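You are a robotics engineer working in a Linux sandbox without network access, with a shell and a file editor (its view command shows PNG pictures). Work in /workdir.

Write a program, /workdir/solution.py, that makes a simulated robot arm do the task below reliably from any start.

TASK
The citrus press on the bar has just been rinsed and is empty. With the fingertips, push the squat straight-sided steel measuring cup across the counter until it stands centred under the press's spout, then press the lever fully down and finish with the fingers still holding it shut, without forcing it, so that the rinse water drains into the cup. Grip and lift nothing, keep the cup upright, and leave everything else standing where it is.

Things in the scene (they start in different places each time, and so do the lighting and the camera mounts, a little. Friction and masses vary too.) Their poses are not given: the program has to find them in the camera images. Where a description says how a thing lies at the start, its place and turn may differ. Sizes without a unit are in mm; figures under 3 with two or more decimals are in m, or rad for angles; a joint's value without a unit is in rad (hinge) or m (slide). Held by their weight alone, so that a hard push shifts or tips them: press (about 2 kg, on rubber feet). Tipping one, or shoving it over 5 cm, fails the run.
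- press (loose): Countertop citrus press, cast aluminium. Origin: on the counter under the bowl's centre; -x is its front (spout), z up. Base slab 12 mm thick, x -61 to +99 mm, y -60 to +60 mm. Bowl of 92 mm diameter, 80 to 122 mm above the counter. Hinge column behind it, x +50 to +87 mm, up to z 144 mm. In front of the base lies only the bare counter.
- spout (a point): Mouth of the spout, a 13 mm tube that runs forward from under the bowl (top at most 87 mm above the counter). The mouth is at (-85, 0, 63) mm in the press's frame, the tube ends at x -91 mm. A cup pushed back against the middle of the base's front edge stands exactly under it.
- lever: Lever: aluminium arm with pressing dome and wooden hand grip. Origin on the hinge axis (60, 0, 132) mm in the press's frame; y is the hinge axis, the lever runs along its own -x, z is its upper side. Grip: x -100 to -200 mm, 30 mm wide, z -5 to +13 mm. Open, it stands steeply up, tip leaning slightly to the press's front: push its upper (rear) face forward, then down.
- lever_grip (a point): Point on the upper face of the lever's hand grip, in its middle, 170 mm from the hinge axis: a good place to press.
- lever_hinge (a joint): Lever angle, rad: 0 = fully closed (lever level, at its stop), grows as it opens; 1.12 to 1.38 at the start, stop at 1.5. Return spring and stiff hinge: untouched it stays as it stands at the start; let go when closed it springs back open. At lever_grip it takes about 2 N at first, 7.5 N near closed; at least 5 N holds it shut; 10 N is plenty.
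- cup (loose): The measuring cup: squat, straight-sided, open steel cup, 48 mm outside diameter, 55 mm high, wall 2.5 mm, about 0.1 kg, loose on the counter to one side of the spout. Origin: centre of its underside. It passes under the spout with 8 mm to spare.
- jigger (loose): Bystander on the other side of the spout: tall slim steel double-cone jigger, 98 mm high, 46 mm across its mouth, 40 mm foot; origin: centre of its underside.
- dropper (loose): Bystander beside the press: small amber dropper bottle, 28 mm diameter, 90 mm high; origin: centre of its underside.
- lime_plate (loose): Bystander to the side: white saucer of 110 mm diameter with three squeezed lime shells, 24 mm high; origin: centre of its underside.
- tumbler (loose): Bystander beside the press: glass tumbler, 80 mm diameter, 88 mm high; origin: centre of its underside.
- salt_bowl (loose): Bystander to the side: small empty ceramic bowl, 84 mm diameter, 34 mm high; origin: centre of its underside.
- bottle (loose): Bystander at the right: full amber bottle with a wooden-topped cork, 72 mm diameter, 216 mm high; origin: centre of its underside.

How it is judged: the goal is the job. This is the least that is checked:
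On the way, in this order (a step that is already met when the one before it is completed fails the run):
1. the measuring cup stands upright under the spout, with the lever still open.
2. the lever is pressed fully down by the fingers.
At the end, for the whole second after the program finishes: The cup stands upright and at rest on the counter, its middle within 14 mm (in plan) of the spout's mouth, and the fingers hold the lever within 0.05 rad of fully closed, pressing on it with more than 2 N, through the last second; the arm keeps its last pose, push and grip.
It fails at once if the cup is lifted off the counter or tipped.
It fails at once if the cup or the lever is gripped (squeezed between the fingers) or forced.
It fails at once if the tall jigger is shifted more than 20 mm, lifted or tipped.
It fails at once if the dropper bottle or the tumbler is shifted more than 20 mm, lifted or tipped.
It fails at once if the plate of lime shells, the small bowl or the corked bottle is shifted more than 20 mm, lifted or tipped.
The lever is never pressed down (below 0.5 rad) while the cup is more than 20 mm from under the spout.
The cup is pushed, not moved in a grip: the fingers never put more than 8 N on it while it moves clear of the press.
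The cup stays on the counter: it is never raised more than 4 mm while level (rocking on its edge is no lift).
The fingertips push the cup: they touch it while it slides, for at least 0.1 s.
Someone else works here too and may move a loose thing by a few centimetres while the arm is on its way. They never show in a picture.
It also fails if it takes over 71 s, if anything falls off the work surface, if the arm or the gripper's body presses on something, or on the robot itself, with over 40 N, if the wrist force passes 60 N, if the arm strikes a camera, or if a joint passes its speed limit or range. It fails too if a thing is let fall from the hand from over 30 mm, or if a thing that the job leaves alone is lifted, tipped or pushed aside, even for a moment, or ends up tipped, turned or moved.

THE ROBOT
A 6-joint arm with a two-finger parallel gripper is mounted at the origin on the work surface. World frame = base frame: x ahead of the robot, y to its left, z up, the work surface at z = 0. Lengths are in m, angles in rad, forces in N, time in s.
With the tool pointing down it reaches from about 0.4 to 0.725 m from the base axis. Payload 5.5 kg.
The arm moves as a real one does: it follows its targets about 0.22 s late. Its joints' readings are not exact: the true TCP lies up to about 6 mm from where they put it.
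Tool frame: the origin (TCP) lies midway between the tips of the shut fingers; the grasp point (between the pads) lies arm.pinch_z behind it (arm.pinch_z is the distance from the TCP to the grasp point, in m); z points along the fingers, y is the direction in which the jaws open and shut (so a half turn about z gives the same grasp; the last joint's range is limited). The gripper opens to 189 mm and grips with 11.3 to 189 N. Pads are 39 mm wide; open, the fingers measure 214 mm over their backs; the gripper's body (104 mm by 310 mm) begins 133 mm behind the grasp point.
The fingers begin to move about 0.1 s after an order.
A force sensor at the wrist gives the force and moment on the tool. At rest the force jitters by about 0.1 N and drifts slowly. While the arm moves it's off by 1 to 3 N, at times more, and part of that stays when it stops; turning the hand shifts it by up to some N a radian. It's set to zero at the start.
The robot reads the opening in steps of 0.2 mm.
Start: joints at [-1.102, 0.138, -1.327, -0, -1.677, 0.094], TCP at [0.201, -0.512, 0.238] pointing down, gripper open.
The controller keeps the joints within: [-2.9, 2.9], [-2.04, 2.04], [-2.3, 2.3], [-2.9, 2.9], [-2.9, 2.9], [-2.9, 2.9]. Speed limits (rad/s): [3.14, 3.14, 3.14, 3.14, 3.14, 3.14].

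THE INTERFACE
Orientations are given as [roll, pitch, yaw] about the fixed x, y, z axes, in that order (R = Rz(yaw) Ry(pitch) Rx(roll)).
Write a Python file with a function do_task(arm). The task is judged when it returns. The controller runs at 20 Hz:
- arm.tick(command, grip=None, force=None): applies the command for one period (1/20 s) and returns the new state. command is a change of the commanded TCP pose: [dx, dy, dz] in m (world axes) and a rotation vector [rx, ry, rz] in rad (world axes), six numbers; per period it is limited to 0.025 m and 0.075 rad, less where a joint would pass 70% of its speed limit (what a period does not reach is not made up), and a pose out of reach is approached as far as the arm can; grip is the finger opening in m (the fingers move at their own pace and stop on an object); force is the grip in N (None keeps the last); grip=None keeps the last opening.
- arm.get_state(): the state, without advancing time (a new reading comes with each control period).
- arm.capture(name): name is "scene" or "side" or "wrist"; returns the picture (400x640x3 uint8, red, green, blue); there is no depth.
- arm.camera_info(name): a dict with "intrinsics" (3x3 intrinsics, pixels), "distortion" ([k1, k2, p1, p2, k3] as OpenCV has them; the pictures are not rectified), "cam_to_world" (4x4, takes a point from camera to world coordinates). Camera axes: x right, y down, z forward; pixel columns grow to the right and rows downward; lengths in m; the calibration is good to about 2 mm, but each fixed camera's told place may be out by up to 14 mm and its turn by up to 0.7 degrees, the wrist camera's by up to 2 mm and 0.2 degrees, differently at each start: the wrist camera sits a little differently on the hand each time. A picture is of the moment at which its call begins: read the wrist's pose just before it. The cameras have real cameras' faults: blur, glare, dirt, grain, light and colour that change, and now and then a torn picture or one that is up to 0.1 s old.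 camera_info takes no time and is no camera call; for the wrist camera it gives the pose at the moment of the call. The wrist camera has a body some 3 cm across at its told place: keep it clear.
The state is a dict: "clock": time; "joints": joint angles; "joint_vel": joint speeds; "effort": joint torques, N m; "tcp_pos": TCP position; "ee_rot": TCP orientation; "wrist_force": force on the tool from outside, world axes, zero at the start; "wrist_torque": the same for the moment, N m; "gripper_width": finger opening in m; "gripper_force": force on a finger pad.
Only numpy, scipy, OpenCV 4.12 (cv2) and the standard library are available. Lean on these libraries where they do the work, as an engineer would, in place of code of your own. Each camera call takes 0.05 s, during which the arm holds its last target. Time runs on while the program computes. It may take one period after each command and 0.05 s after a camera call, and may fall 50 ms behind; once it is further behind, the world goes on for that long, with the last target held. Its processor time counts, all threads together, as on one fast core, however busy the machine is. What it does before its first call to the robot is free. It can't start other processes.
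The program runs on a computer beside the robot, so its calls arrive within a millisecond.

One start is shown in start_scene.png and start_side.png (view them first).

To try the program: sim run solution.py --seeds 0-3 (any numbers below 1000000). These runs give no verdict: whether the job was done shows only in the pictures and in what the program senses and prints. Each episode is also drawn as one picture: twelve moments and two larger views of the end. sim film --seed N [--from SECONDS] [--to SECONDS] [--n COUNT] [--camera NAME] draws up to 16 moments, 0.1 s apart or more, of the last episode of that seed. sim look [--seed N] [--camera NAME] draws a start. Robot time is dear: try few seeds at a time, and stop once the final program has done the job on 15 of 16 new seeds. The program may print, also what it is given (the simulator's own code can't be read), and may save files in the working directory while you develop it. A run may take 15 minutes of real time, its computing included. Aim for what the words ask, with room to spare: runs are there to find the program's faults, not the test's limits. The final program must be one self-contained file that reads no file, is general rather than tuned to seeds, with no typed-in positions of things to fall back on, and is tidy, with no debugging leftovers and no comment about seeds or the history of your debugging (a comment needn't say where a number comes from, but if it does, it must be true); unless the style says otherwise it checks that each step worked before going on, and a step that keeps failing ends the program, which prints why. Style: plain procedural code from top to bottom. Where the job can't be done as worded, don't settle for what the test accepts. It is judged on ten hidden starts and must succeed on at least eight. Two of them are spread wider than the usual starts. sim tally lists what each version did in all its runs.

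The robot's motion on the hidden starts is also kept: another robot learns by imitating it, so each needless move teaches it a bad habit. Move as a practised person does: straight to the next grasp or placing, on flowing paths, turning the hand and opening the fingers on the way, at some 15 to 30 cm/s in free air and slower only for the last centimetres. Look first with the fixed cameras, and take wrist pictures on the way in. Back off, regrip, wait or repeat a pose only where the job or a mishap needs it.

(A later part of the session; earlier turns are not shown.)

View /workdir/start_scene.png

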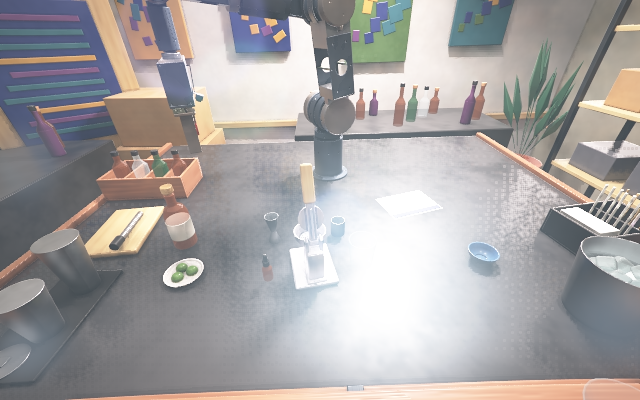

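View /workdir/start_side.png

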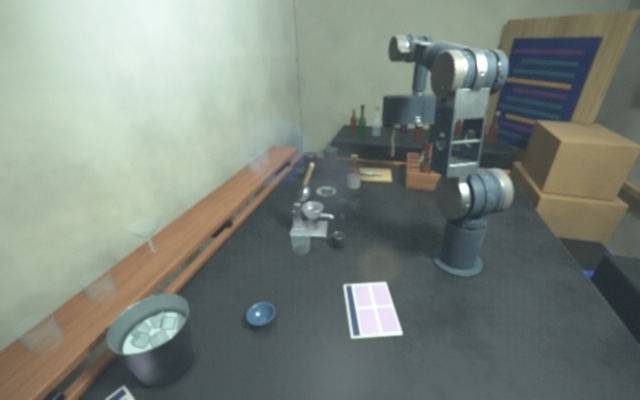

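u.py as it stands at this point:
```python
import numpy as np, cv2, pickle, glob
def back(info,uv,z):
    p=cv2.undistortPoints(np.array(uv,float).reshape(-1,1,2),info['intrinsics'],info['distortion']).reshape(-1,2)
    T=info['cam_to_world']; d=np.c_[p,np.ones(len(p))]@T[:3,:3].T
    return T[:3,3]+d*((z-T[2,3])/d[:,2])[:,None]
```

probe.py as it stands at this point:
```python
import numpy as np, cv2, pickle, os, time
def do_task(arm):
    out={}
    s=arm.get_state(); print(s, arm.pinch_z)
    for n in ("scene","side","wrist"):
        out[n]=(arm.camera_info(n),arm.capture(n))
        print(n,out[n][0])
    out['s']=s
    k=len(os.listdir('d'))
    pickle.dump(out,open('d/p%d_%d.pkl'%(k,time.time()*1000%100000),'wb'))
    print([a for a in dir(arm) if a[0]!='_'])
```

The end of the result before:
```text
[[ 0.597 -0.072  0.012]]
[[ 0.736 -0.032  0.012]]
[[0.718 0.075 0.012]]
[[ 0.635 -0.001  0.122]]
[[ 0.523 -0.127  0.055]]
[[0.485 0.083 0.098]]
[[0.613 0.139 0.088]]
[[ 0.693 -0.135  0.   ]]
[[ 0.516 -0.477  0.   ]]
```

```bash
cd /workdir; cat > ex1.py <<'E'
import numpy as np, cv2, pickle
from scipy.spatial.transform import Rotation as Ro
def do_task(arm):
    s=arm.get_state(); P=s['tcp_pos'].copy(); R=Ro.from_euler('xyz',s['ee_rot'])
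    log=[];pics=[]
    def go(p,r,T,g=None):
        nonlocal P,R
        p=np.array(p);p0,r0=P.copy(),R;rv=(r*r0.inv()).as_rotvec();n=int(T*20)
        for k in range(1,n+13):
            u=min(k/n,1);u=u*u*(3-2*u)
            q=p0+(p-p0)*u;rr=Ro.from_rotvec(rv*u)*r0
            st=arm.tick(np.r_[q-P,(rr*R.inv()).as_rotvec()],grip=g);P,R=q,rr;log.append((P,st))
        print(st['tcp_pos'].round(4),p,st['joints'].round(2),st['wrist_force'].round(2))
        pics.append({n:(arm.camera_info(n),arm.capture(n)) for n in("wrist","scene","side")});pics[-1]['s']=st
    def rot(yaw,tilt=0): return Ro.from_euler('z',yaw)*Ro.from_euler('y',-tilt)*Ro.from_euler('x',np.pi)
    go([.38,-.3,.28],rot(0),2,0.0)
    go([.46,-.17,.2],rot(1.0,.3),2,0.02)
    go([.49,-.18,.09],rot(1.28,.35),1.5,0.02)
    go([.42,0.0,.25],rot(.3,.3),2,0.0)
    go([.25,0.45,.2],rot(-.3,0),3,0.0)
    go([.25,0.5,.25],rot(1.4,0),2,0.0)
    pickle.dump((log,pics),open('ex1.pkl','wb'))
E
sim run ex1.py --seeds 1; python3 -c "
from u import *
l,p=pickle.load(open('ex1.pkl','rb'))
cv2.imwrite('m.png',np.vstack([np.hstack([q['wrist'][1] for q in p[i:i+2]]) for i in (0,2)])[...,::-1])
c=lambda im,x,y:cv2.resize(im[y:y+160,x:x+160],None,fx=4,fy=4,interpolation=cv2.INTER_CUBIC)
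cv2.imwrite('m2.png',np.vstack([np.hstack([p[4]['side'][1],p[5]['side'][1]]),np.hstack([c(p[2]['scene'][1],170,90),c(p[3]['scene'][1],240,30)])])[...,::-1])
"
```

View /workdir/m.png

View /workdir/m2.png

```text
seed 1: ran (18.3 s)
  peaks (forces smoothed over 0.04 s; joint_speed as a share of its limit): {'wrist_N': 2.1, 'joint_speed': 0.4}
  printed:
    [ 0.3798 -0.3004  0.2811] [ 0.38 -0.3   0.28] [-0.56 -0.03 -1.41  0.   -1.75 -0.56] [ 0.32  1.55 -0.24]
    [ 0.46   -0.1702  0.2006] [ 0.46 -0.17  0.2 ] [-0.54 -0.06 -1.61  0.3  -1.58 -1.54] [-0.44  1.94  0.51]
    [ 0.49   -0.1802  0.0905] [ 0.49 -0.18  0.09] [-0.56  0.19 -1.59  0.34 -1.47 -1.9 ] [-0.93  1.87  0.52]
    [4.205e-01 1.000e-04 2.507e-01] [0.42 0.   0.25] [ 0.03 -0.58 -1.94  0.08 -1.49 -0.26] [0.25 1.37 0.42]
    [0.2501 0.4497 0.2005] [0.25 0.45 0.2 ] [ 1.16  0.03 -1.51 -0.   -1.59  1.46] [ 0.48  1.23 -0.11]
    [0.25   0.4998 0.2504] [0.25 0.5  0.25] [ 1.2   0.17 -1.27  0.   -1.7  -0.2 ] [-0.91  2.19  0.08]
seed 1 drawn, picture: /workdir/pics/film_3_1.png
1 run
```

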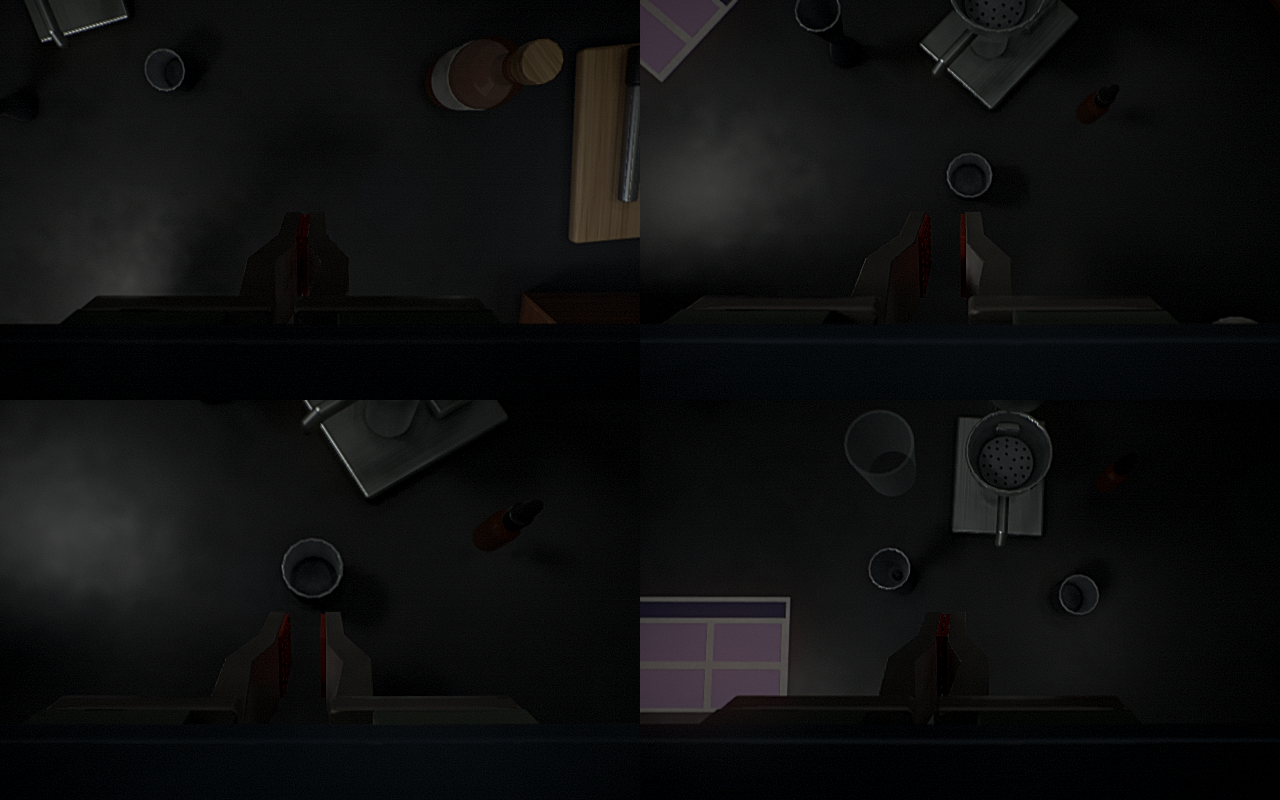

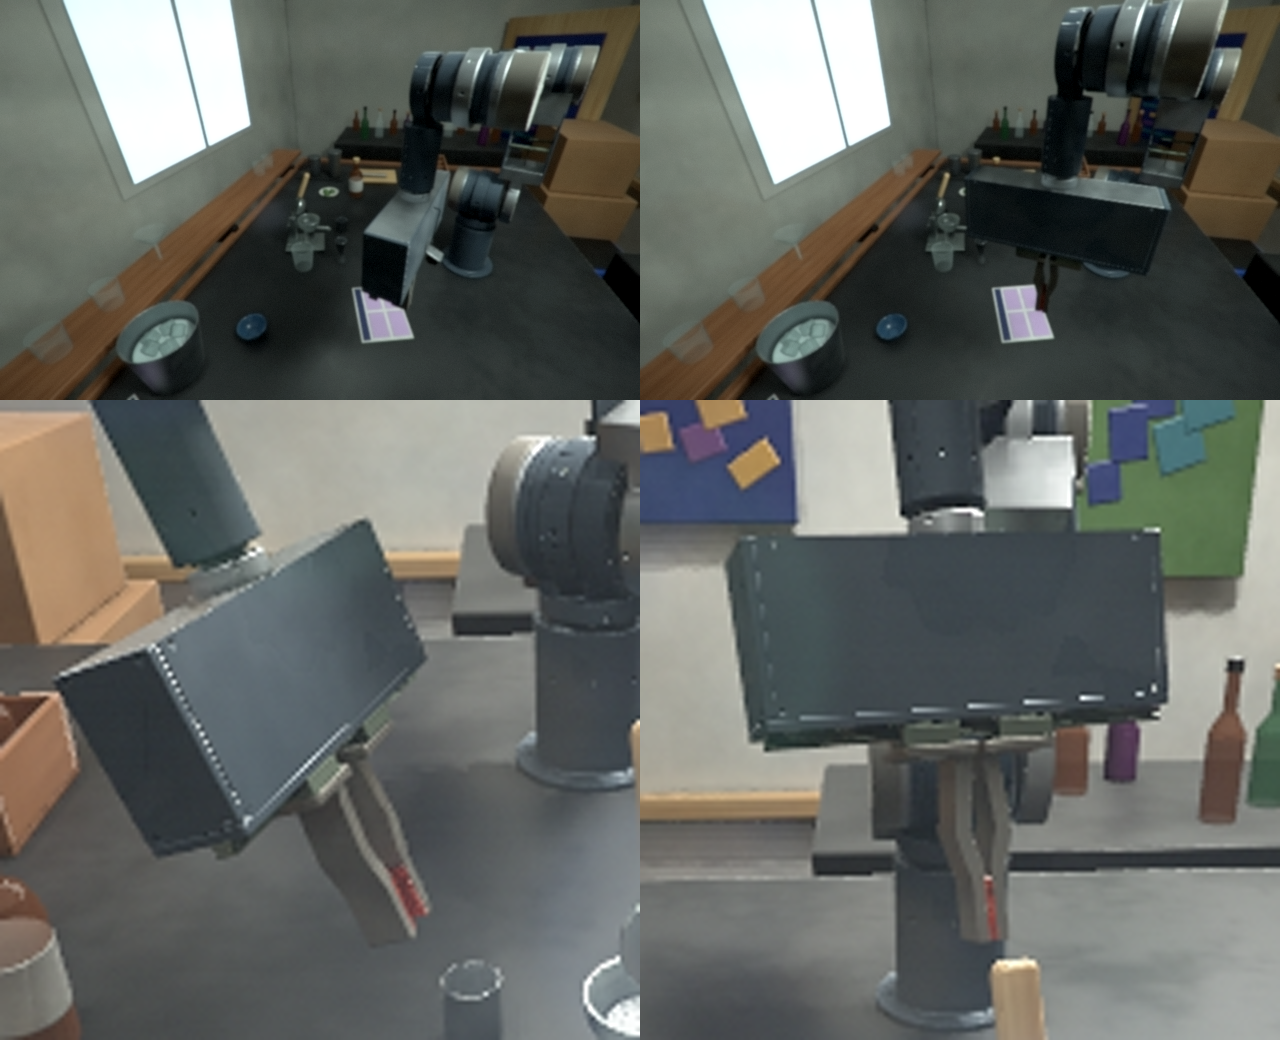

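```bash
cd /workdir; cat > kin.py <<'E'
import numpy as np,pickle
from scipy.spatial.transform import Rotation as Ro
from scipy.optimize import least_squares
def frames(q):
    Rs=[];R=np.eye(3)
    for ax,a in zip('zyyxyx',q*np.array([1,1,-1,SG[0],-1,SG[1]])):
        R=R@Ro.from_euler(ax,a).as_matrix();Rs.append(R)
    return Rs
l,p=pickle.load(open('ex1.pkl','rb'))
S=[s for _,s in l][::3]
for SG in [(1,1),(1,-1),(-1,1),(-1,-1)]:
    A=np.vstack([np.hstack([np.eye(3)]+frames(s['joints'])) for s in S]);b=np.hstack([s['tcp_pos'] for s in S])
    x=np.linalg.lstsq(A,b,rcond=1e-6)[0];print(SG,np.abs(A@x-b).max(),x.reshape(-1,3).round(4).tolist())
    print((frames(S[30]['joints'])[-1].T@Ro.from_euler('xyz',S[30]['ee_rot']).as_matrix()).round(2).tolist())
for P,s in l[:52:3]: print(round(s['clock'],2),P.round(4),s['tcp_pos'].round(4),s['wrist_force'].round(2))
E
python3 kin.py
python3 -c "
from u import *
l,p=pickle.load(open('ex1.pkl','rb'))
g=lambda im,k=2:cv2.resize((255*(im/255.)**.5).astype('uint8'),None,fx=k,fy=k,interpolation=cv2.INTER_CUBIC)
cv2.imwrite('m.png',np.vstack([g(p[2]['wrist'][1][:300,150:550],4)[:1000],g(p[3]['wrist'][1][:220,150:550],4)])[...,::-1])"
```

View /workdir/m.png

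```text
(1, 1) 0.009530778292777722 [[0.0007, 0.0014, 0.1602], [0.0565, -0.0015, 0.1602], [0.0236, -0.0015, 0.3706], [0.0154, -0.0015, 0.9329], [0.0154, -0.0241, -0.4654], [0.0263, -0.0241, 0.4695], [0.0263, -0.0001, -0.0042]]
[[0.19, -0.98, 0.08], [0.36, -0.01, -0.93], [0.92, 0.21, 0.35]]
(1, -1) 0.00913888576073714 [[-0.0006, 0.0009, 0.1579], [0.0299, -0.001, 0.1579], [0.0163, -0.001, 0.3691], [0.016, -0.001, 0.9649], [0.016, -0.0251, -0.4771], [0.0191, -0.0251, 0.4604], [0.0191, 0.0009, 0.0022]]
[[0.19, -0.98, 0.08], [-0.19, 0.04, 0.98], [-0.96, -0.2, -0.18]]
(-1, 1) 0.010468178902314787 [[0.0001, 0.0004, 0.1138], [0.0353, 0.0026, 0.1138], [0.0127, 0.0026, 0.333], [-0.008, 0.0026, 0.0136], [-0.008, -0.0291, 0.4831], [0.0209, -0.0291, 0.3847], [0.0209, -0.001, 0.0022]]
[[-0.35, -0.93, -0.08], [0.36, -0.06, -0.93], [0.87, -0.35, 0.36]]
(-1, -1) 0.010600083755225531 [[-0.0006, 0.0003, 0.116], [0.0579, 0.0027, 0.116], [0.0184, 0.0027, 0.333], [-0.0087, 0.0027, -0.0158], [-0.0087, -0.0298, 0.4964], [0.0268, -0.0298, 0.3922], [0.0268, 0.0003, -0.0029]]
[[-0.35, -0.93, -0.08], [-0.21, -0.01, 0.98], [-0.92, 0.36, -0.19]]
0.05 [ 0.2017 -0.5112  0.2381] [ 0.2013 -0.5116  0.238 ] [0.01 0.01 0.12]
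0.2 [ 0.2063 -0.5057  0.2392] [ 0.2014 -0.5116  0.238 ] [-1.11 -0.38  0.06]
0.35 [ 0.2158 -0.4944  0.2414] [ 0.2053 -0.5093  0.24  ] [-0.65 -0.8   0.64]
0.5 [ 0.2292 -0.4786  0.2446] [ 0.2133 -0.4998  0.2417] [-0.52  0.73  0.6 ]
0.65 [ 0.2457 -0.4591  0.2484] [ 0.2251 -0.4852  0.2443] [-0.07 -0.01 -1.4 ]
0.8 [ 0.2642 -0.4371  0.2528] [ 0.2404 -0.4674  0.2479] [-0.45 -0.86  0.19]
0.95 [ 0.284  -0.4137  0.2574] [ 0.258  -0.4468  0.2521] [ 0.32  0.27 -0.09]
1.1 [ 0.304  -0.39    0.2622] [ 0.2772 -0.4242  0.2566] [-1.24  0.49 -0.09]
1.25 [ 0.3235 -0.367   0.2667] [ 0.297  -0.4008  0.2612] [0.48 0.88 0.15]
1.4 [ 0.3414 -0.3457  0.2709] [ 0.3165 -0.3777  0.2658] [ 1.62  1.58 -0.54]
1.55 [ 0.3569 -0.3273  0.2746] [ 0.3347 -0.3558  0.27  ] [0.63 2.02 0.6 ]
1.7 [ 0.3691 -0.3129  0.2775] [ 0.35   -0.3356  0.2723] [-0.11  0.84 -0.31]
1.85 [ 0.3771 -0.3034  0.2793] [ 0.3616 -0.3185  0.2729] [0.81 2.62 0.55]
2.0 [ 0.38 -0.3   0.28] [ 0.3715 -0.3076  0.2764] [ 1.1  2.2 -0.2]
2.15 [ 0.38 -0.3   0.28] [ 0.3772 -0.3023  0.2794] [ 0.96  2.57 -0.02]
2.3 [ 0.38 -0.3   0.28] [ 0.3791 -0.3008  0.2806] [0.95 1.77 0.03]
2.45 [ 0.38 -0.3   0.28] [ 0.3797 -0.3004  0.281 ] [0.44 1.48 0.08]
2.6 [ 0.38 -0.3   0.28] [ 0.3798 -0.3004  0.2811] [ 0.32  1.55 -0.24]
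```

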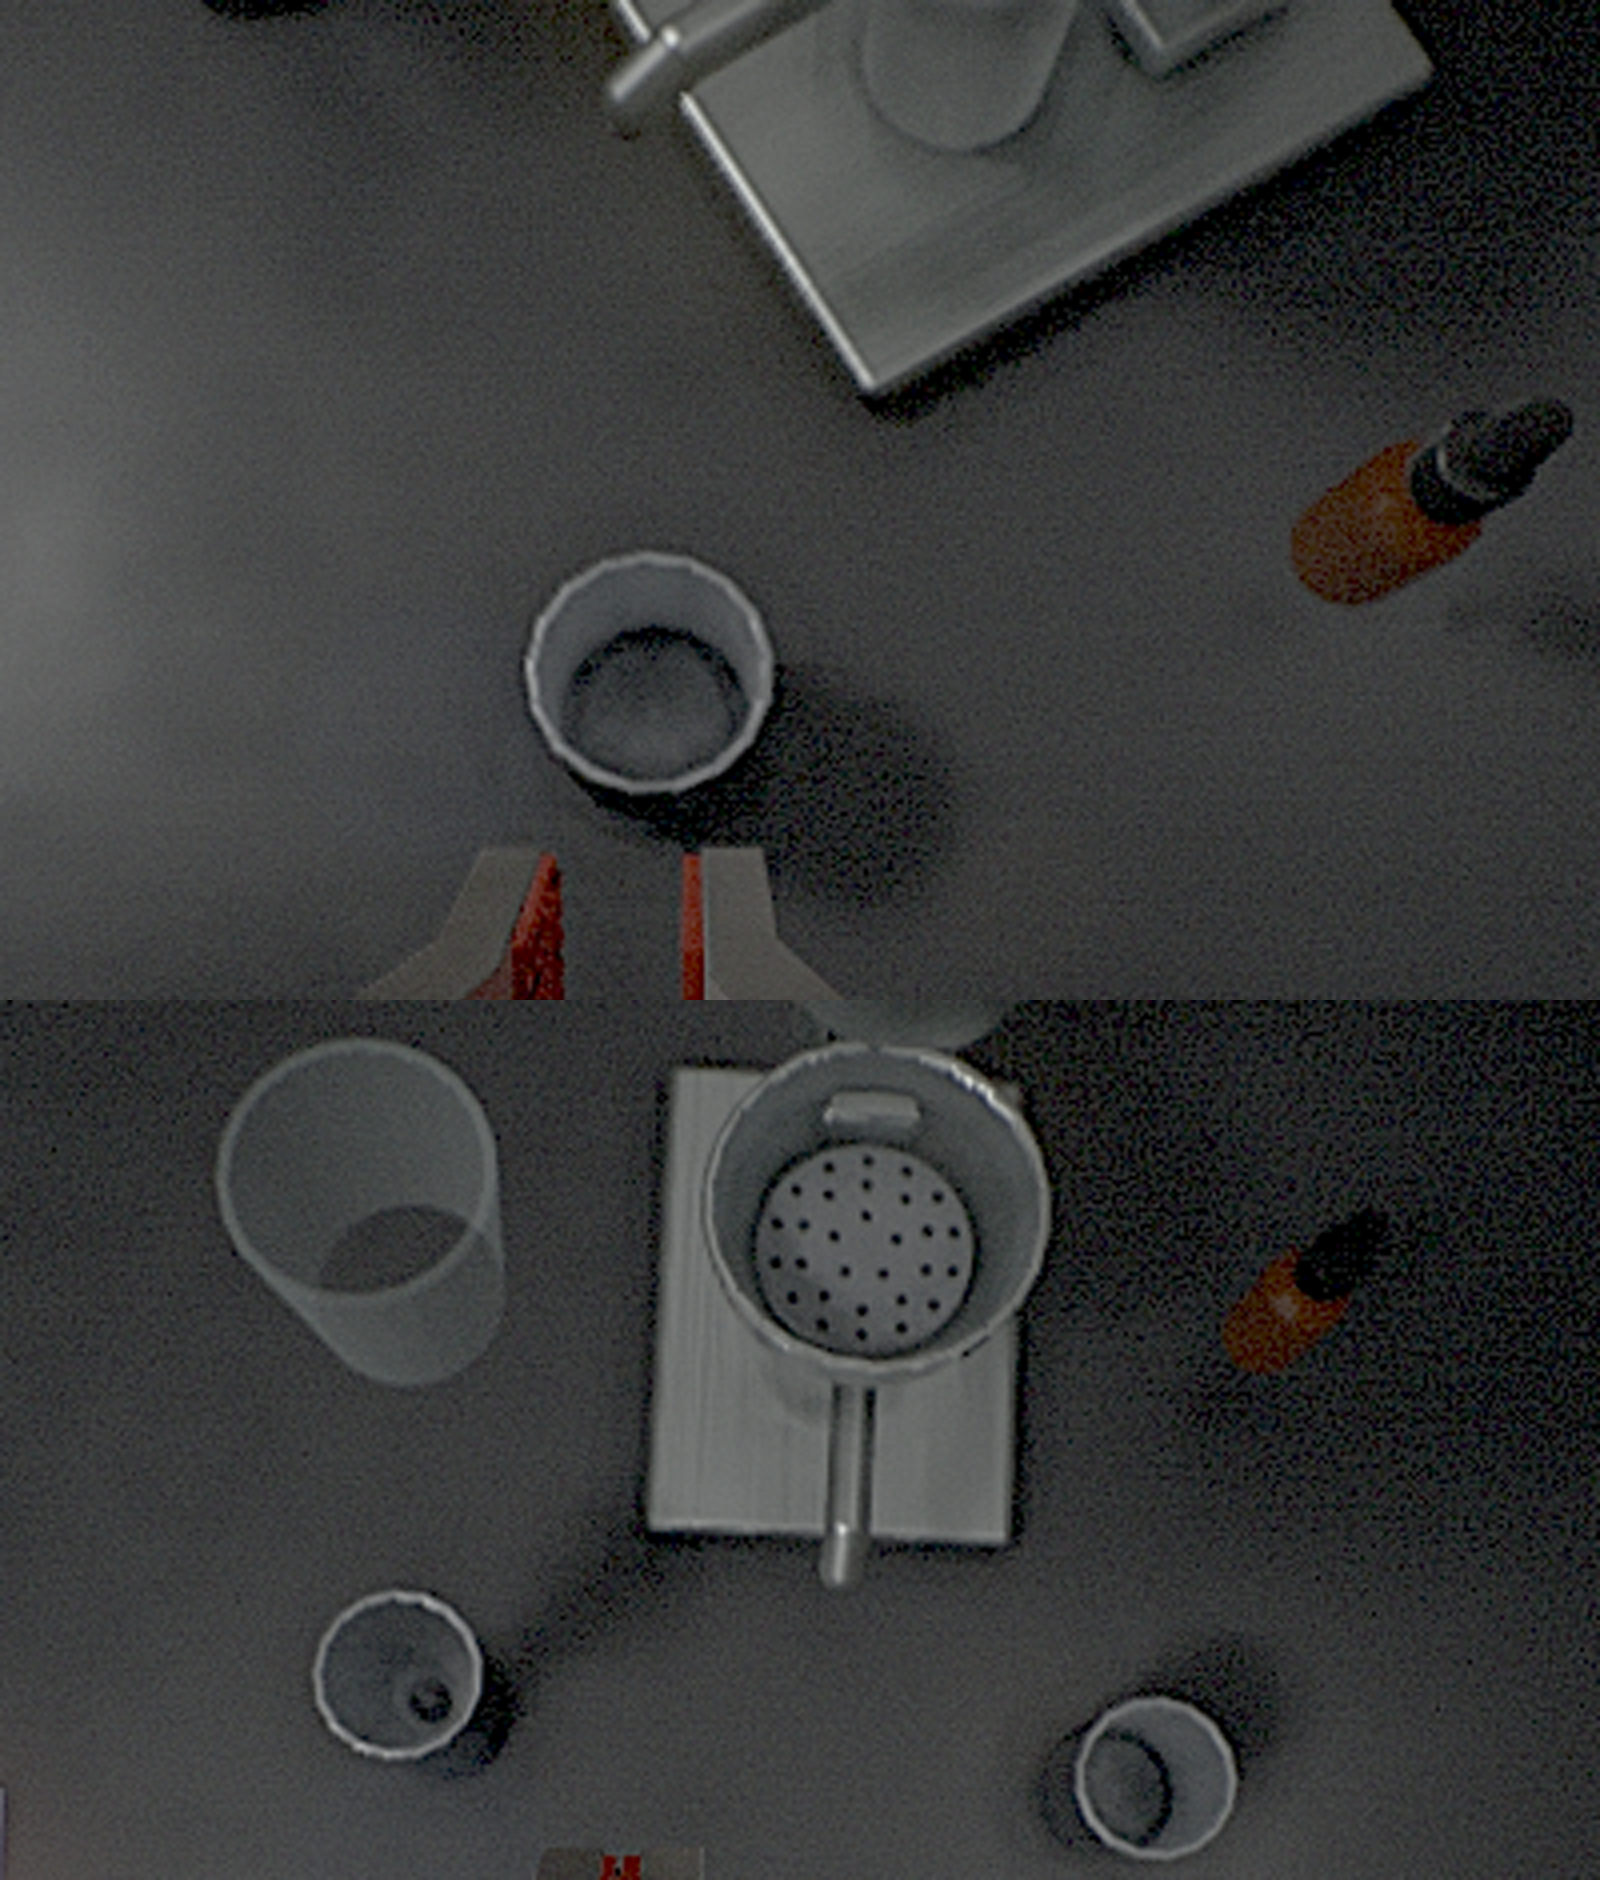

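```bash
cd /workdir; sed -i "s/zyyxyx/zyyzyz/; /l\[:52/d" kin.py; python3 kin.py
cat > probe.py <<'E'
import pickle, time
def do_task(arm):
    out={n:(arm.camera_info(n),[arm.capture(n) for _ in range(3)]) for n in ("scene","side")}
    k='%.5f'%out['scene'][0]['cam_to_world'][0,3]
    pickle.dump(out,open('f/%s.pkl'%k,'wb')); print(k)
E
mkdir -p f; sim run probe.py --seeds 0-23 | grep -A3 ^seed | grep -E "^seed|^    " | paste - - | awk '{print $2,$NF}' | tr -d : > seeds.txt; cat seeds.txt | tr '\n' ' '
```

```text
(1, 1) 1.4432899320127035e-15 [[-0.0, -0.0, 0.1466], [0.0, 0.0041, 0.1466], [-0.0, 0.0041, 0.3725], [0.0, 0.0041, 0.2497], [-0.0, -0.0319, 0.2497], [-0.0, -0.0319, 0.2383], [-0.0, -0.0, 0.2383]]
[[-1.0, -0.0, -0.0], [0.0, -1.0, 0.0], [-0.0, 0.0, 1.0]]
(1, -1) 4.996003610813204e-16 [[-0.0, 0.0, 0.1466], [-0.0, 0.0041, 0.1466], [0.0, 0.0041, 0.3725], [-0.0, 0.0041, 0.2497], [0.0, -0.0319, 0.2497], [-0.0, -0.0319, 0.2383], [0.0, -0.0, 0.2383]]
[[0.99, -0.17, 0.0], [0.17, 0.99, -0.0], [-0.0, 0.0, 1.0]]
(-1, 1) 0.007789765961625256 [[-0.0001, -0.0001, 0.15], [0.0874, -0.0011, 0.15], [0.0375, -0.0011, 0.369], [0.9533, -0.0011, 0.2275], [-0.9613, -0.0239, 0.2275], [0.0796, -0.0239, 0.2404], [0.0001, 0.0, 0.2404]]
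[[-0.84, -0.02, -0.54], [-0.0, -1.0, 0.05], [-0.54, 0.04, 0.84]]
(-1, -1) 0.0078041571781585495 [[0.0005, 0.0004, 0.1462], [0.0879, -0.0015, 0.1462], [0.0378, -0.0015, 0.3672], [0.9487, -0.0015, 0.228], [-0.961, -0.0238, 0.228], [0.0822, -0.0238, 0.2379], [-0.0015, 0.0004, 0.2379]]
[[0.83, -0.15, 0.54], [0.15, 0.99, 0.04], [-0.54, 0.04, 0.84]]
0 1.20803 1 1.21428 2 1.22477 3 1.22660 4 1.22332 5 1.21818 6 1.21157 7 1.20014 8 1.24594 9 1.21068 10 1.21108 11 1.20131 12 1.21307 13 1.22836 14 1.22450 15 1.20733 16 1.23470 17 1.22498 18 1.22113 19 1.23512 20 1.21828 21 1.20669 22 1.21613 23 1.20975
```

```bash
cd /workdir; cat > vis.py <<'E'
import cv2
import numpy as np
from scipy.ndimage import maximum_filter

cv2.setNumThreads(1)

CUP_RADIUS, CUP_HEIGHT = 0.024, 0.055
HINGE = np.array([0.060, 0.0, 0.132])


def turn(yaw):
    c, s = np.cos(yaw), np.sin(yaw)
    return np.array([[c, -s, 0], [s, c, 0], [0, 0, 1]])


def to_world(press, point):
    return np.r_[press[:2], 0] + turn(press[2]) @ point


def make_view(info, picture):
    K = info["intrinsics"]
    rgb = cv2.undistort(picture, K, info["distortion"]).astype(np.float32)
    grey = cv2.transform(rgb, np.full((1, 3), 1 / 3))
    return {"P": K @ np.linalg.inv(info["cam_to_world"])[:3], "eye": info["cam_to_world"][:3, 3], "focal": K[0, 0],
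            "light": cv2.log(grey + 12), "warm": (rgb[..., 0] - rgb[..., 2]) / (grey + 20)}


def circle(radius, z, count):
    a = np.arange(count) * 2 * np.pi / count
    return np.c_[radius * np.cos(a), radius * np.sin(a), np.full(count, z)]


def across(eye, points, outward, along, reach):
    """Steps of length reach that cross an edge squarely as seen from eye."""
    n = np.cross(points - eye, along)
    n *= (np.sign(np.sum(n * outward, 1)) / np.linalg.norm(n, axis=1))[:, None]
    return n * reach

def rim_pairs(eye, radius, z, reach, count=20):
    rim, out = circle(radius, z, count), circle(1, 0, count)
    n = across(eye, rim, out, np.cross(out, [0, 0, 1]), reach)
    return (rim, rim - n), (rim, rim + n)

def edge_pairs(eye, a, b, outward, reach, count):
    p = np.linspace(a, b, count)
    n = across(eye, p, outward, np.subtract(b, a), reach)
    return p - n, p + n

def join(pairs):
    return np.concatenate([np.stack(p) for p in pairs], 1)

def press_model(eye, reach, grip):
    z = 0.012
    slab = [edge_pairs(eye, (-.061, s*.016, z), (-.061, s*.055, z), (-1, 0, 0), reach, 7) for s in (-1, 1)]
    slab += [edge_pairs(eye, (-.056, s*.06, z), (.094, s*.06, z), (0, s, 0), reach, 14) for s in (-1, 1)]
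    slab += [edge_pairs(eye, (.099, -.055, z), (.099, .055, z), (1, 0, 0), reach, 8)]
    model = [("light", join(slab), 1.0, True), ("light", join(rim_pairs(eye, .045, .122, 1.5*reach)), 0.5, True)]
    if grip:
        axis = np.array([-np.cos(1.25), 0, np.sin(1.25)])
        p = HINGE + np.linspace(.115, .185, 5)[:, None] * axis
        n = across(eye, p, (1, 1, 1), axis, .035)
        model.append(("warm", join([(p, p + n), (p, p - n)]), 0.5, True))
    return model

def wall_pairs(eye, r0, z0, r1, z1, reach, count):
    side = np.cross(eye, [0, 0, 1]); side /= np.linalg.norm(side)
    return [edge_pairs(eye, s*side*r0 + [0, 0, z0], s*side*r1 + [0, 0, z1], s*side, reach, count) for s in (-1, 1)]

def cup_model(eye, reach):
    inner, outer = rim_pairs(eye, .02275, .055, 1.5*reach)
    wall = join(wall_pairs(eye, .024, .005, .024, .045, reach, 4))[::-1]
    return [("light", join([inner]), 1.0, True), ("light", join([outer]), 1.0, True), ("light", wall, 0.5, True)]

def jigger_model(eye, reach):
    inner, outer = rim_pairs(eye, .022, .098, 1.5*reach)
    wall = join(wall_pairs(eye, .009, .05, .02, .088, reach, 3) + wall_pairs(eye, .019, .004, .01, .035, reach, 2))[::-1]
    return [("light", join([inner]), 1.0, True), ("light", join([outer]), 1.0, True), ("light", wall, 0.5, True)]

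def match(view, model, places, yaws, blur, **kw):
    """Score of the model for every yaw and place."""
    places = np.asarray(places, float)
    middle = np.r_[places.mean(0), 0]
    pixel = np.linalg.norm(view["eye"] - middle) / view["focal"]
    sigma = max(blur / pixel, 0.6)
    images = {}
    shift = (np.c_[places, np.zeros(len(places)), np.ones(len(places))] @ view["P"].T).astype(np.float32)
    scores = np.zeros((len(yaws), len(places)))
    for k, yaw in enumerate(yaws):
        parts = model(turn(-yaw) @ (view["eye"] - middle), 1.5 * sigma * pixel, **kw)
        for layer, pairs, weight, signed in parts:
            if layer not in images:
                images[layer] = cv2.GaussianBlur(view[layer], (0, 0), sigma)
            h = (pairs.reshape(-1, 3) @ (view["P"][:, :3] @ turn(yaw)).T).astype(np.float32)
            u, v, w = (shift[:, i, None] + h[:, i] for i in range(3))
            value = cv2.remap(images[layer], u / w, v / w, cv2.INTER_LINEAR, borderValue=np.nan)
            step = np.subtract(*np.split(value, 2, 1))
            cv2.patchNaNs(step, 0)
            step /= np.abs(step) + (0.15 if layer == "light" else 0.2)
            scores[k] += weight * step.mean(1)
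    return scores / sum(p[2] for p in parts)

def grid(xs, ys):
    return np.stack(np.meshgrid(xs, ys, indexing="ij"), -1).reshape(-1, 2)

def refine(view, model, pose, span, steps, **kw):
    pose = np.array(pose, float)
    for step in steps:
        n = int(round(span / step)); d = np.arange(-n, n + 1) * step
        places = pose[:2] + grid(d, d)
        yaws = pose[2] + np.arange(-2, 3) * step * 10 if model is press_model else [0]
        s = match(view, model, places, yaws, 0.5 * step, **kw)
        k, i = np.unravel_index(s.argmax(), s.shape)
        pose, span = np.r_[places[i], yaws[k]], 1.5 * step
    return pose, s.max()
E
cat > t1.py <<'E'
from vis import *
import pickle,time
tiles=[]
def draw(im,v,pts,c,k):
    h=np.c_[pts,np.ones(len(pts))]@v['P'].T
    for p in h[:,:2]/h[:,2:]: cv2.circle(im,tuple(((p+.5)*k).astype(int)),1,c,-1)
for line in open('seeds.txt'):
    sd,k=line.split(); o=pickle.load(open('f/%s.pkl'%k,'rb'))
    t=time.process_time()
    V=[make_view(o[n][0],np.median(o[n][1],0).astype('uint8')) for n in('scene','side')]
    xs,ys,yaws=np.arange(.44,.84,.01),np.arange(-.36,.36,.01),np.arange(-.9,.91,.15)
    G=grid(xs,ys)
    S=[match(v,press_model,G,yaws,.004,grip=True).reshape(len(yaws),len(xs),len(ys)) for v in V]
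    T=S[0]+maximum_filter(S[1],(1,5,5))
    a,i,j=np.unravel_index(T.argmax(),T.shape); p0=[xs[i],ys[j],yaws[a]]
    T2=T.copy();T2[:,max(i-4,0):i+5,max(j-4,0):j+5]=0
    F=[refine(v,press_model,p0,.03,(.006,.002),grip=True) for v in V]
    cx,cy=np.arange(-.21,-.06,.003),np.arange(-.21,.211,.003);L=grid(cx,cy)
    M={}
    for m in(cup_model,jigger_model):
        M[m]=[maximum_filter(match(v,m,f[0][:2]+L@turn(f[0][2])[:2,:2].T,[0],.001).reshape(len(cx),-1),3).ravel() for v,f in zip(V,F)]
    res=[]
    for s in(1,-1):
        mc=sum(M[cup_model])*(s*L[:,1]>.04);mj=sum(M[jigger_model])*(s*L[:,1]<-.04)
        res.append((mc.max()+mj.max(),L[mc.argmax()],L[mj.argmax()],mc.max(),mj.max()))
    res.sort(key=lambda r:-r[0]);r=res[0]
    print(sd,'%.2f/%.2f'%(T.max(),T2.max()),*[(f[0].round(3).tolist(),float(round(f[1],2))) for f in F],'cup',r[1].round(3),'jig',r[2].round(3),np.round([r[3],r[4],res[1][3],res[1][4]],2),'t%.2f'%(time.process_time()-t))
    for n,v,f in zip(('scene','side'),V,F):
        im=cv2.undistort(np.median(o[n][1],0).astype('uint8'),o[n][0]['intrinsics'],o[n][0]['distortion'])
        im=cv2.resize((255*(im/255.)**(.6 if n=='side' else 1)).astype('uint8'),None,fx=2,fy=2,interpolation=cv2.INTER_CUBIC)
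        W=lambda P:np.array([to_world(f[0],p) for p in P])
        draw(im,v,W([[x,y,.012] for x in(-.061,.099) for y in(-.06,.06)]),(255,0,0),2)
        draw(im,v,W(circle(.023,.055,6)+np.r_[r[1],0]),(0,255,0),2)
        draw(im,v,W(circle(.023,.098,6)+np.r_[r[2],0]),(255,255,0),2)
        h=v['P']@np.r_[to_world(f[0],[-.04,0,.07]),1];u,w=(h[:2]/h[2]*2).astype(int)
        im=im[w-120:w+120,u-150:u+150].copy();cv2.putText(im,sd,(5,20),0,.7,(255,0,0),2);tiles.append(im)
cv2.imwrite('m.png',np.vstack([np.hstack(tiles[i:i+6]) for i in range(0,48,6)])[...,::-1])
E
python3 t1.py
```

View /workdir/m.png

```text
0 0.81/0.61 ([0.588, -0.042, -0.43], 0.48) ([0.6, -0.01, -0.45], 0.41) cup [-0.111  0.111] jig [-0.093 -0.081] [0.57 0.3  0.23 0.29] t0.31
1 0.94/0.62 ([0.634, 0.0, 0.24], 0.43) ([0.612, 0.012, 0.26], 0.51) cup [-0.138 -0.102] jig [-0.123  0.111] [0.71 0.75 0.43 0.31] t0.17
2 0.92/0.49 ([0.646, 0.042, -0.15], 0.53) ([0.656, 0.06, -0.17], 0.4) cup [-0.12  -0.105] jig [-0.114  0.081] [0.57 0.63 0.37 0.19] t0.18
3 0.61/0.54 ([0.632, 0.03, 0.44], 0.25) ([0.648, -0.018, 0.4], 0.43) cup [-0.126  0.099] jig [-0.144 -0.144] [0.4  0.43 0.43 0.36] t0.17
4 0.81/0.58 ([0.634, -0.064, -0.26], 0.45) ([0.652, -0.036, -0.26], 0.4) cup [-0.135  0.114] jig [-0.123 -0.099] [0.52 0.52 0.36 0.34] t0.18
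5 0.95/0.47 ([0.566, 0.118, -0.09], 0.54) ([0.562, 0.132, -0.09], 0.4) cup [-0.129  0.093] jig [-0.105 -0.105] [0.5  0.65 0.41 0.36] t0.18
6 0.91/0.51 ([0.57, 0.032, -0.02], 0.45) ([0.576, 0.038, -0.02], 0.43) cup [-0.138 -0.132] jig [-0.12   0.111] [0.55 0.59 0.34 0.38] t0.18
7 1.08/0.40 ([0.544, 0.056, 0.0], 0.56) ([0.556, 0.058, 0.04], 0.5) cup [-0.126 -0.123] jig [-0.117  0.081] [0.53 0.44 0.31 0.24] t0.18
8 0.87/0.48 ([0.536, 0.236, 0.6], 0.42) ([0.508, 0.226, 0.64], 0.43) cup [-0.132  0.096] jig [-0.126 -0.12 ] [0.62 0.46 0.27 0.34] t0.18
9 0.65/0.55 ([0.582, -0.074, 0.23], 0.56) ([0.586, -0.032, 0.27], 0.48) cup [-0.126 -0.105] jig [-0.105  0.117] [0.55 0.45 0.4  0.23] t0.18
10 0.79/0.50 ([0.62, -0.15, -0.39], 0.46) ([0.614, -0.12, -0.45], 0.42) cup [-0.135  0.123] jig [-0.105 -0.084] [0.68 0.21 0.24 0.42] t0.18
11 0.89/0.51 ([0.53, -0.052, -0.39], 0.5) ([0.554, -0.042, -0.47], 0.45) cup [-0.108  0.081] jig [-0.12  -0.111] [0.56 0.36 0.32 0.21] t0.18
12 1.13/0.48 ([0.588, 0.03, -0.13], 0.51) ([0.58, 0.034, -0.13], 0.57) cup [-0.111 -0.129] jig [-0.132  0.108] [0.79 0.7  0.47 0.47] t0.17
13 0.93/0.51 ([0.666, 0.06, -0.56], 0.47) ([0.662, 0.06, -0.62], 0.45) cup [-0.105  0.111] jig [-0.105 -0.114] [0.66 0.35 0.34 0.18] t0.18
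14 1.03/0.51 ([0.578, -0.1, 0.34], 0.53) ([0.588, -0.102, 0.36], 0.5) cup [-0.12  -0.105] jig [-0.126  0.108] [0.77 0.57 0.4  0.24] t0.17
15 0.94/0.43 ([0.612, 0.064, -0.4], 0.51) ([0.598, 0.084, -0.34], 0.43) cup [-0.135  0.111] jig [-0.108 -0.096] [0.73 0.62 0.41 0.55] t0.16
16 1.00/0.52 ([0.548, 0.044, 0.07], 0.49) ([0.54, 0.018, 0.11], 0.48) cup [-0.111 -0.123] jig [-0.141  0.123] [0.54 0.71 0.51 0.34] t0.17
17 1.06/0.54 ([0.622, -0.048, -0.02], 0.57) ([0.614, -0.056, 0.02], 0.47) cup [-0.141 -0.123] jig [-0.129  0.093] [0.67 0.71 0.37 0.32] t0.17
18 0.87/0.45 ([0.616, 0.108, -0.19], 0.46) ([0.604, 0.132, -0.23], 0.38) cup [-0.132 -0.117] jig [-0.123  0.102] [0.34 0.64 0.27 0.2 ] t0.17
19 0.97/0.53 ([0.62, -0.008, -0.49], 0.48) ([0.642, -0.006, -0.49], 0.48) cup [-0.108 -0.093] jig [-0.117  0.111] [0.57 0.84 0.44 0.5 ] t0.17
20 1.07/0.51 ([0.604, 0.028, 0.17], 0.5) ([0.608, 0.03, 0.23], 0.53) cup [-0.126 -0.108] jig [-0.135  0.075] [0.85 0.38 0.27 0.39] t0.17
21 0.99/0.38 ([0.558, 0.136, 0.04], 0.43) ([0.552, 0.152, 0.06], 0.5) cup [-0.111  0.09 ] jig [-0.12  -0.123] [0.39 0.49 0.28 0.32] t0.16
22 0.79/0.44 ([0.62, -0.034, -0.19], 0.34) ([0.62, -0.024, -0.23], 0.47) cup [-0.129 -0.102] jig [-0.105  0.123] [0.44 0.5  0.39 0.28] t0.17
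23 0.96/0.42 ([0.614, -0.064, -0.43], 0.48) ([0.62, -0.06, -0.43], 0.49) cup [-0.126 -0.114] jig [-0.111  0.087] [0.32 0.52 0.38 0.21] t0.17
```

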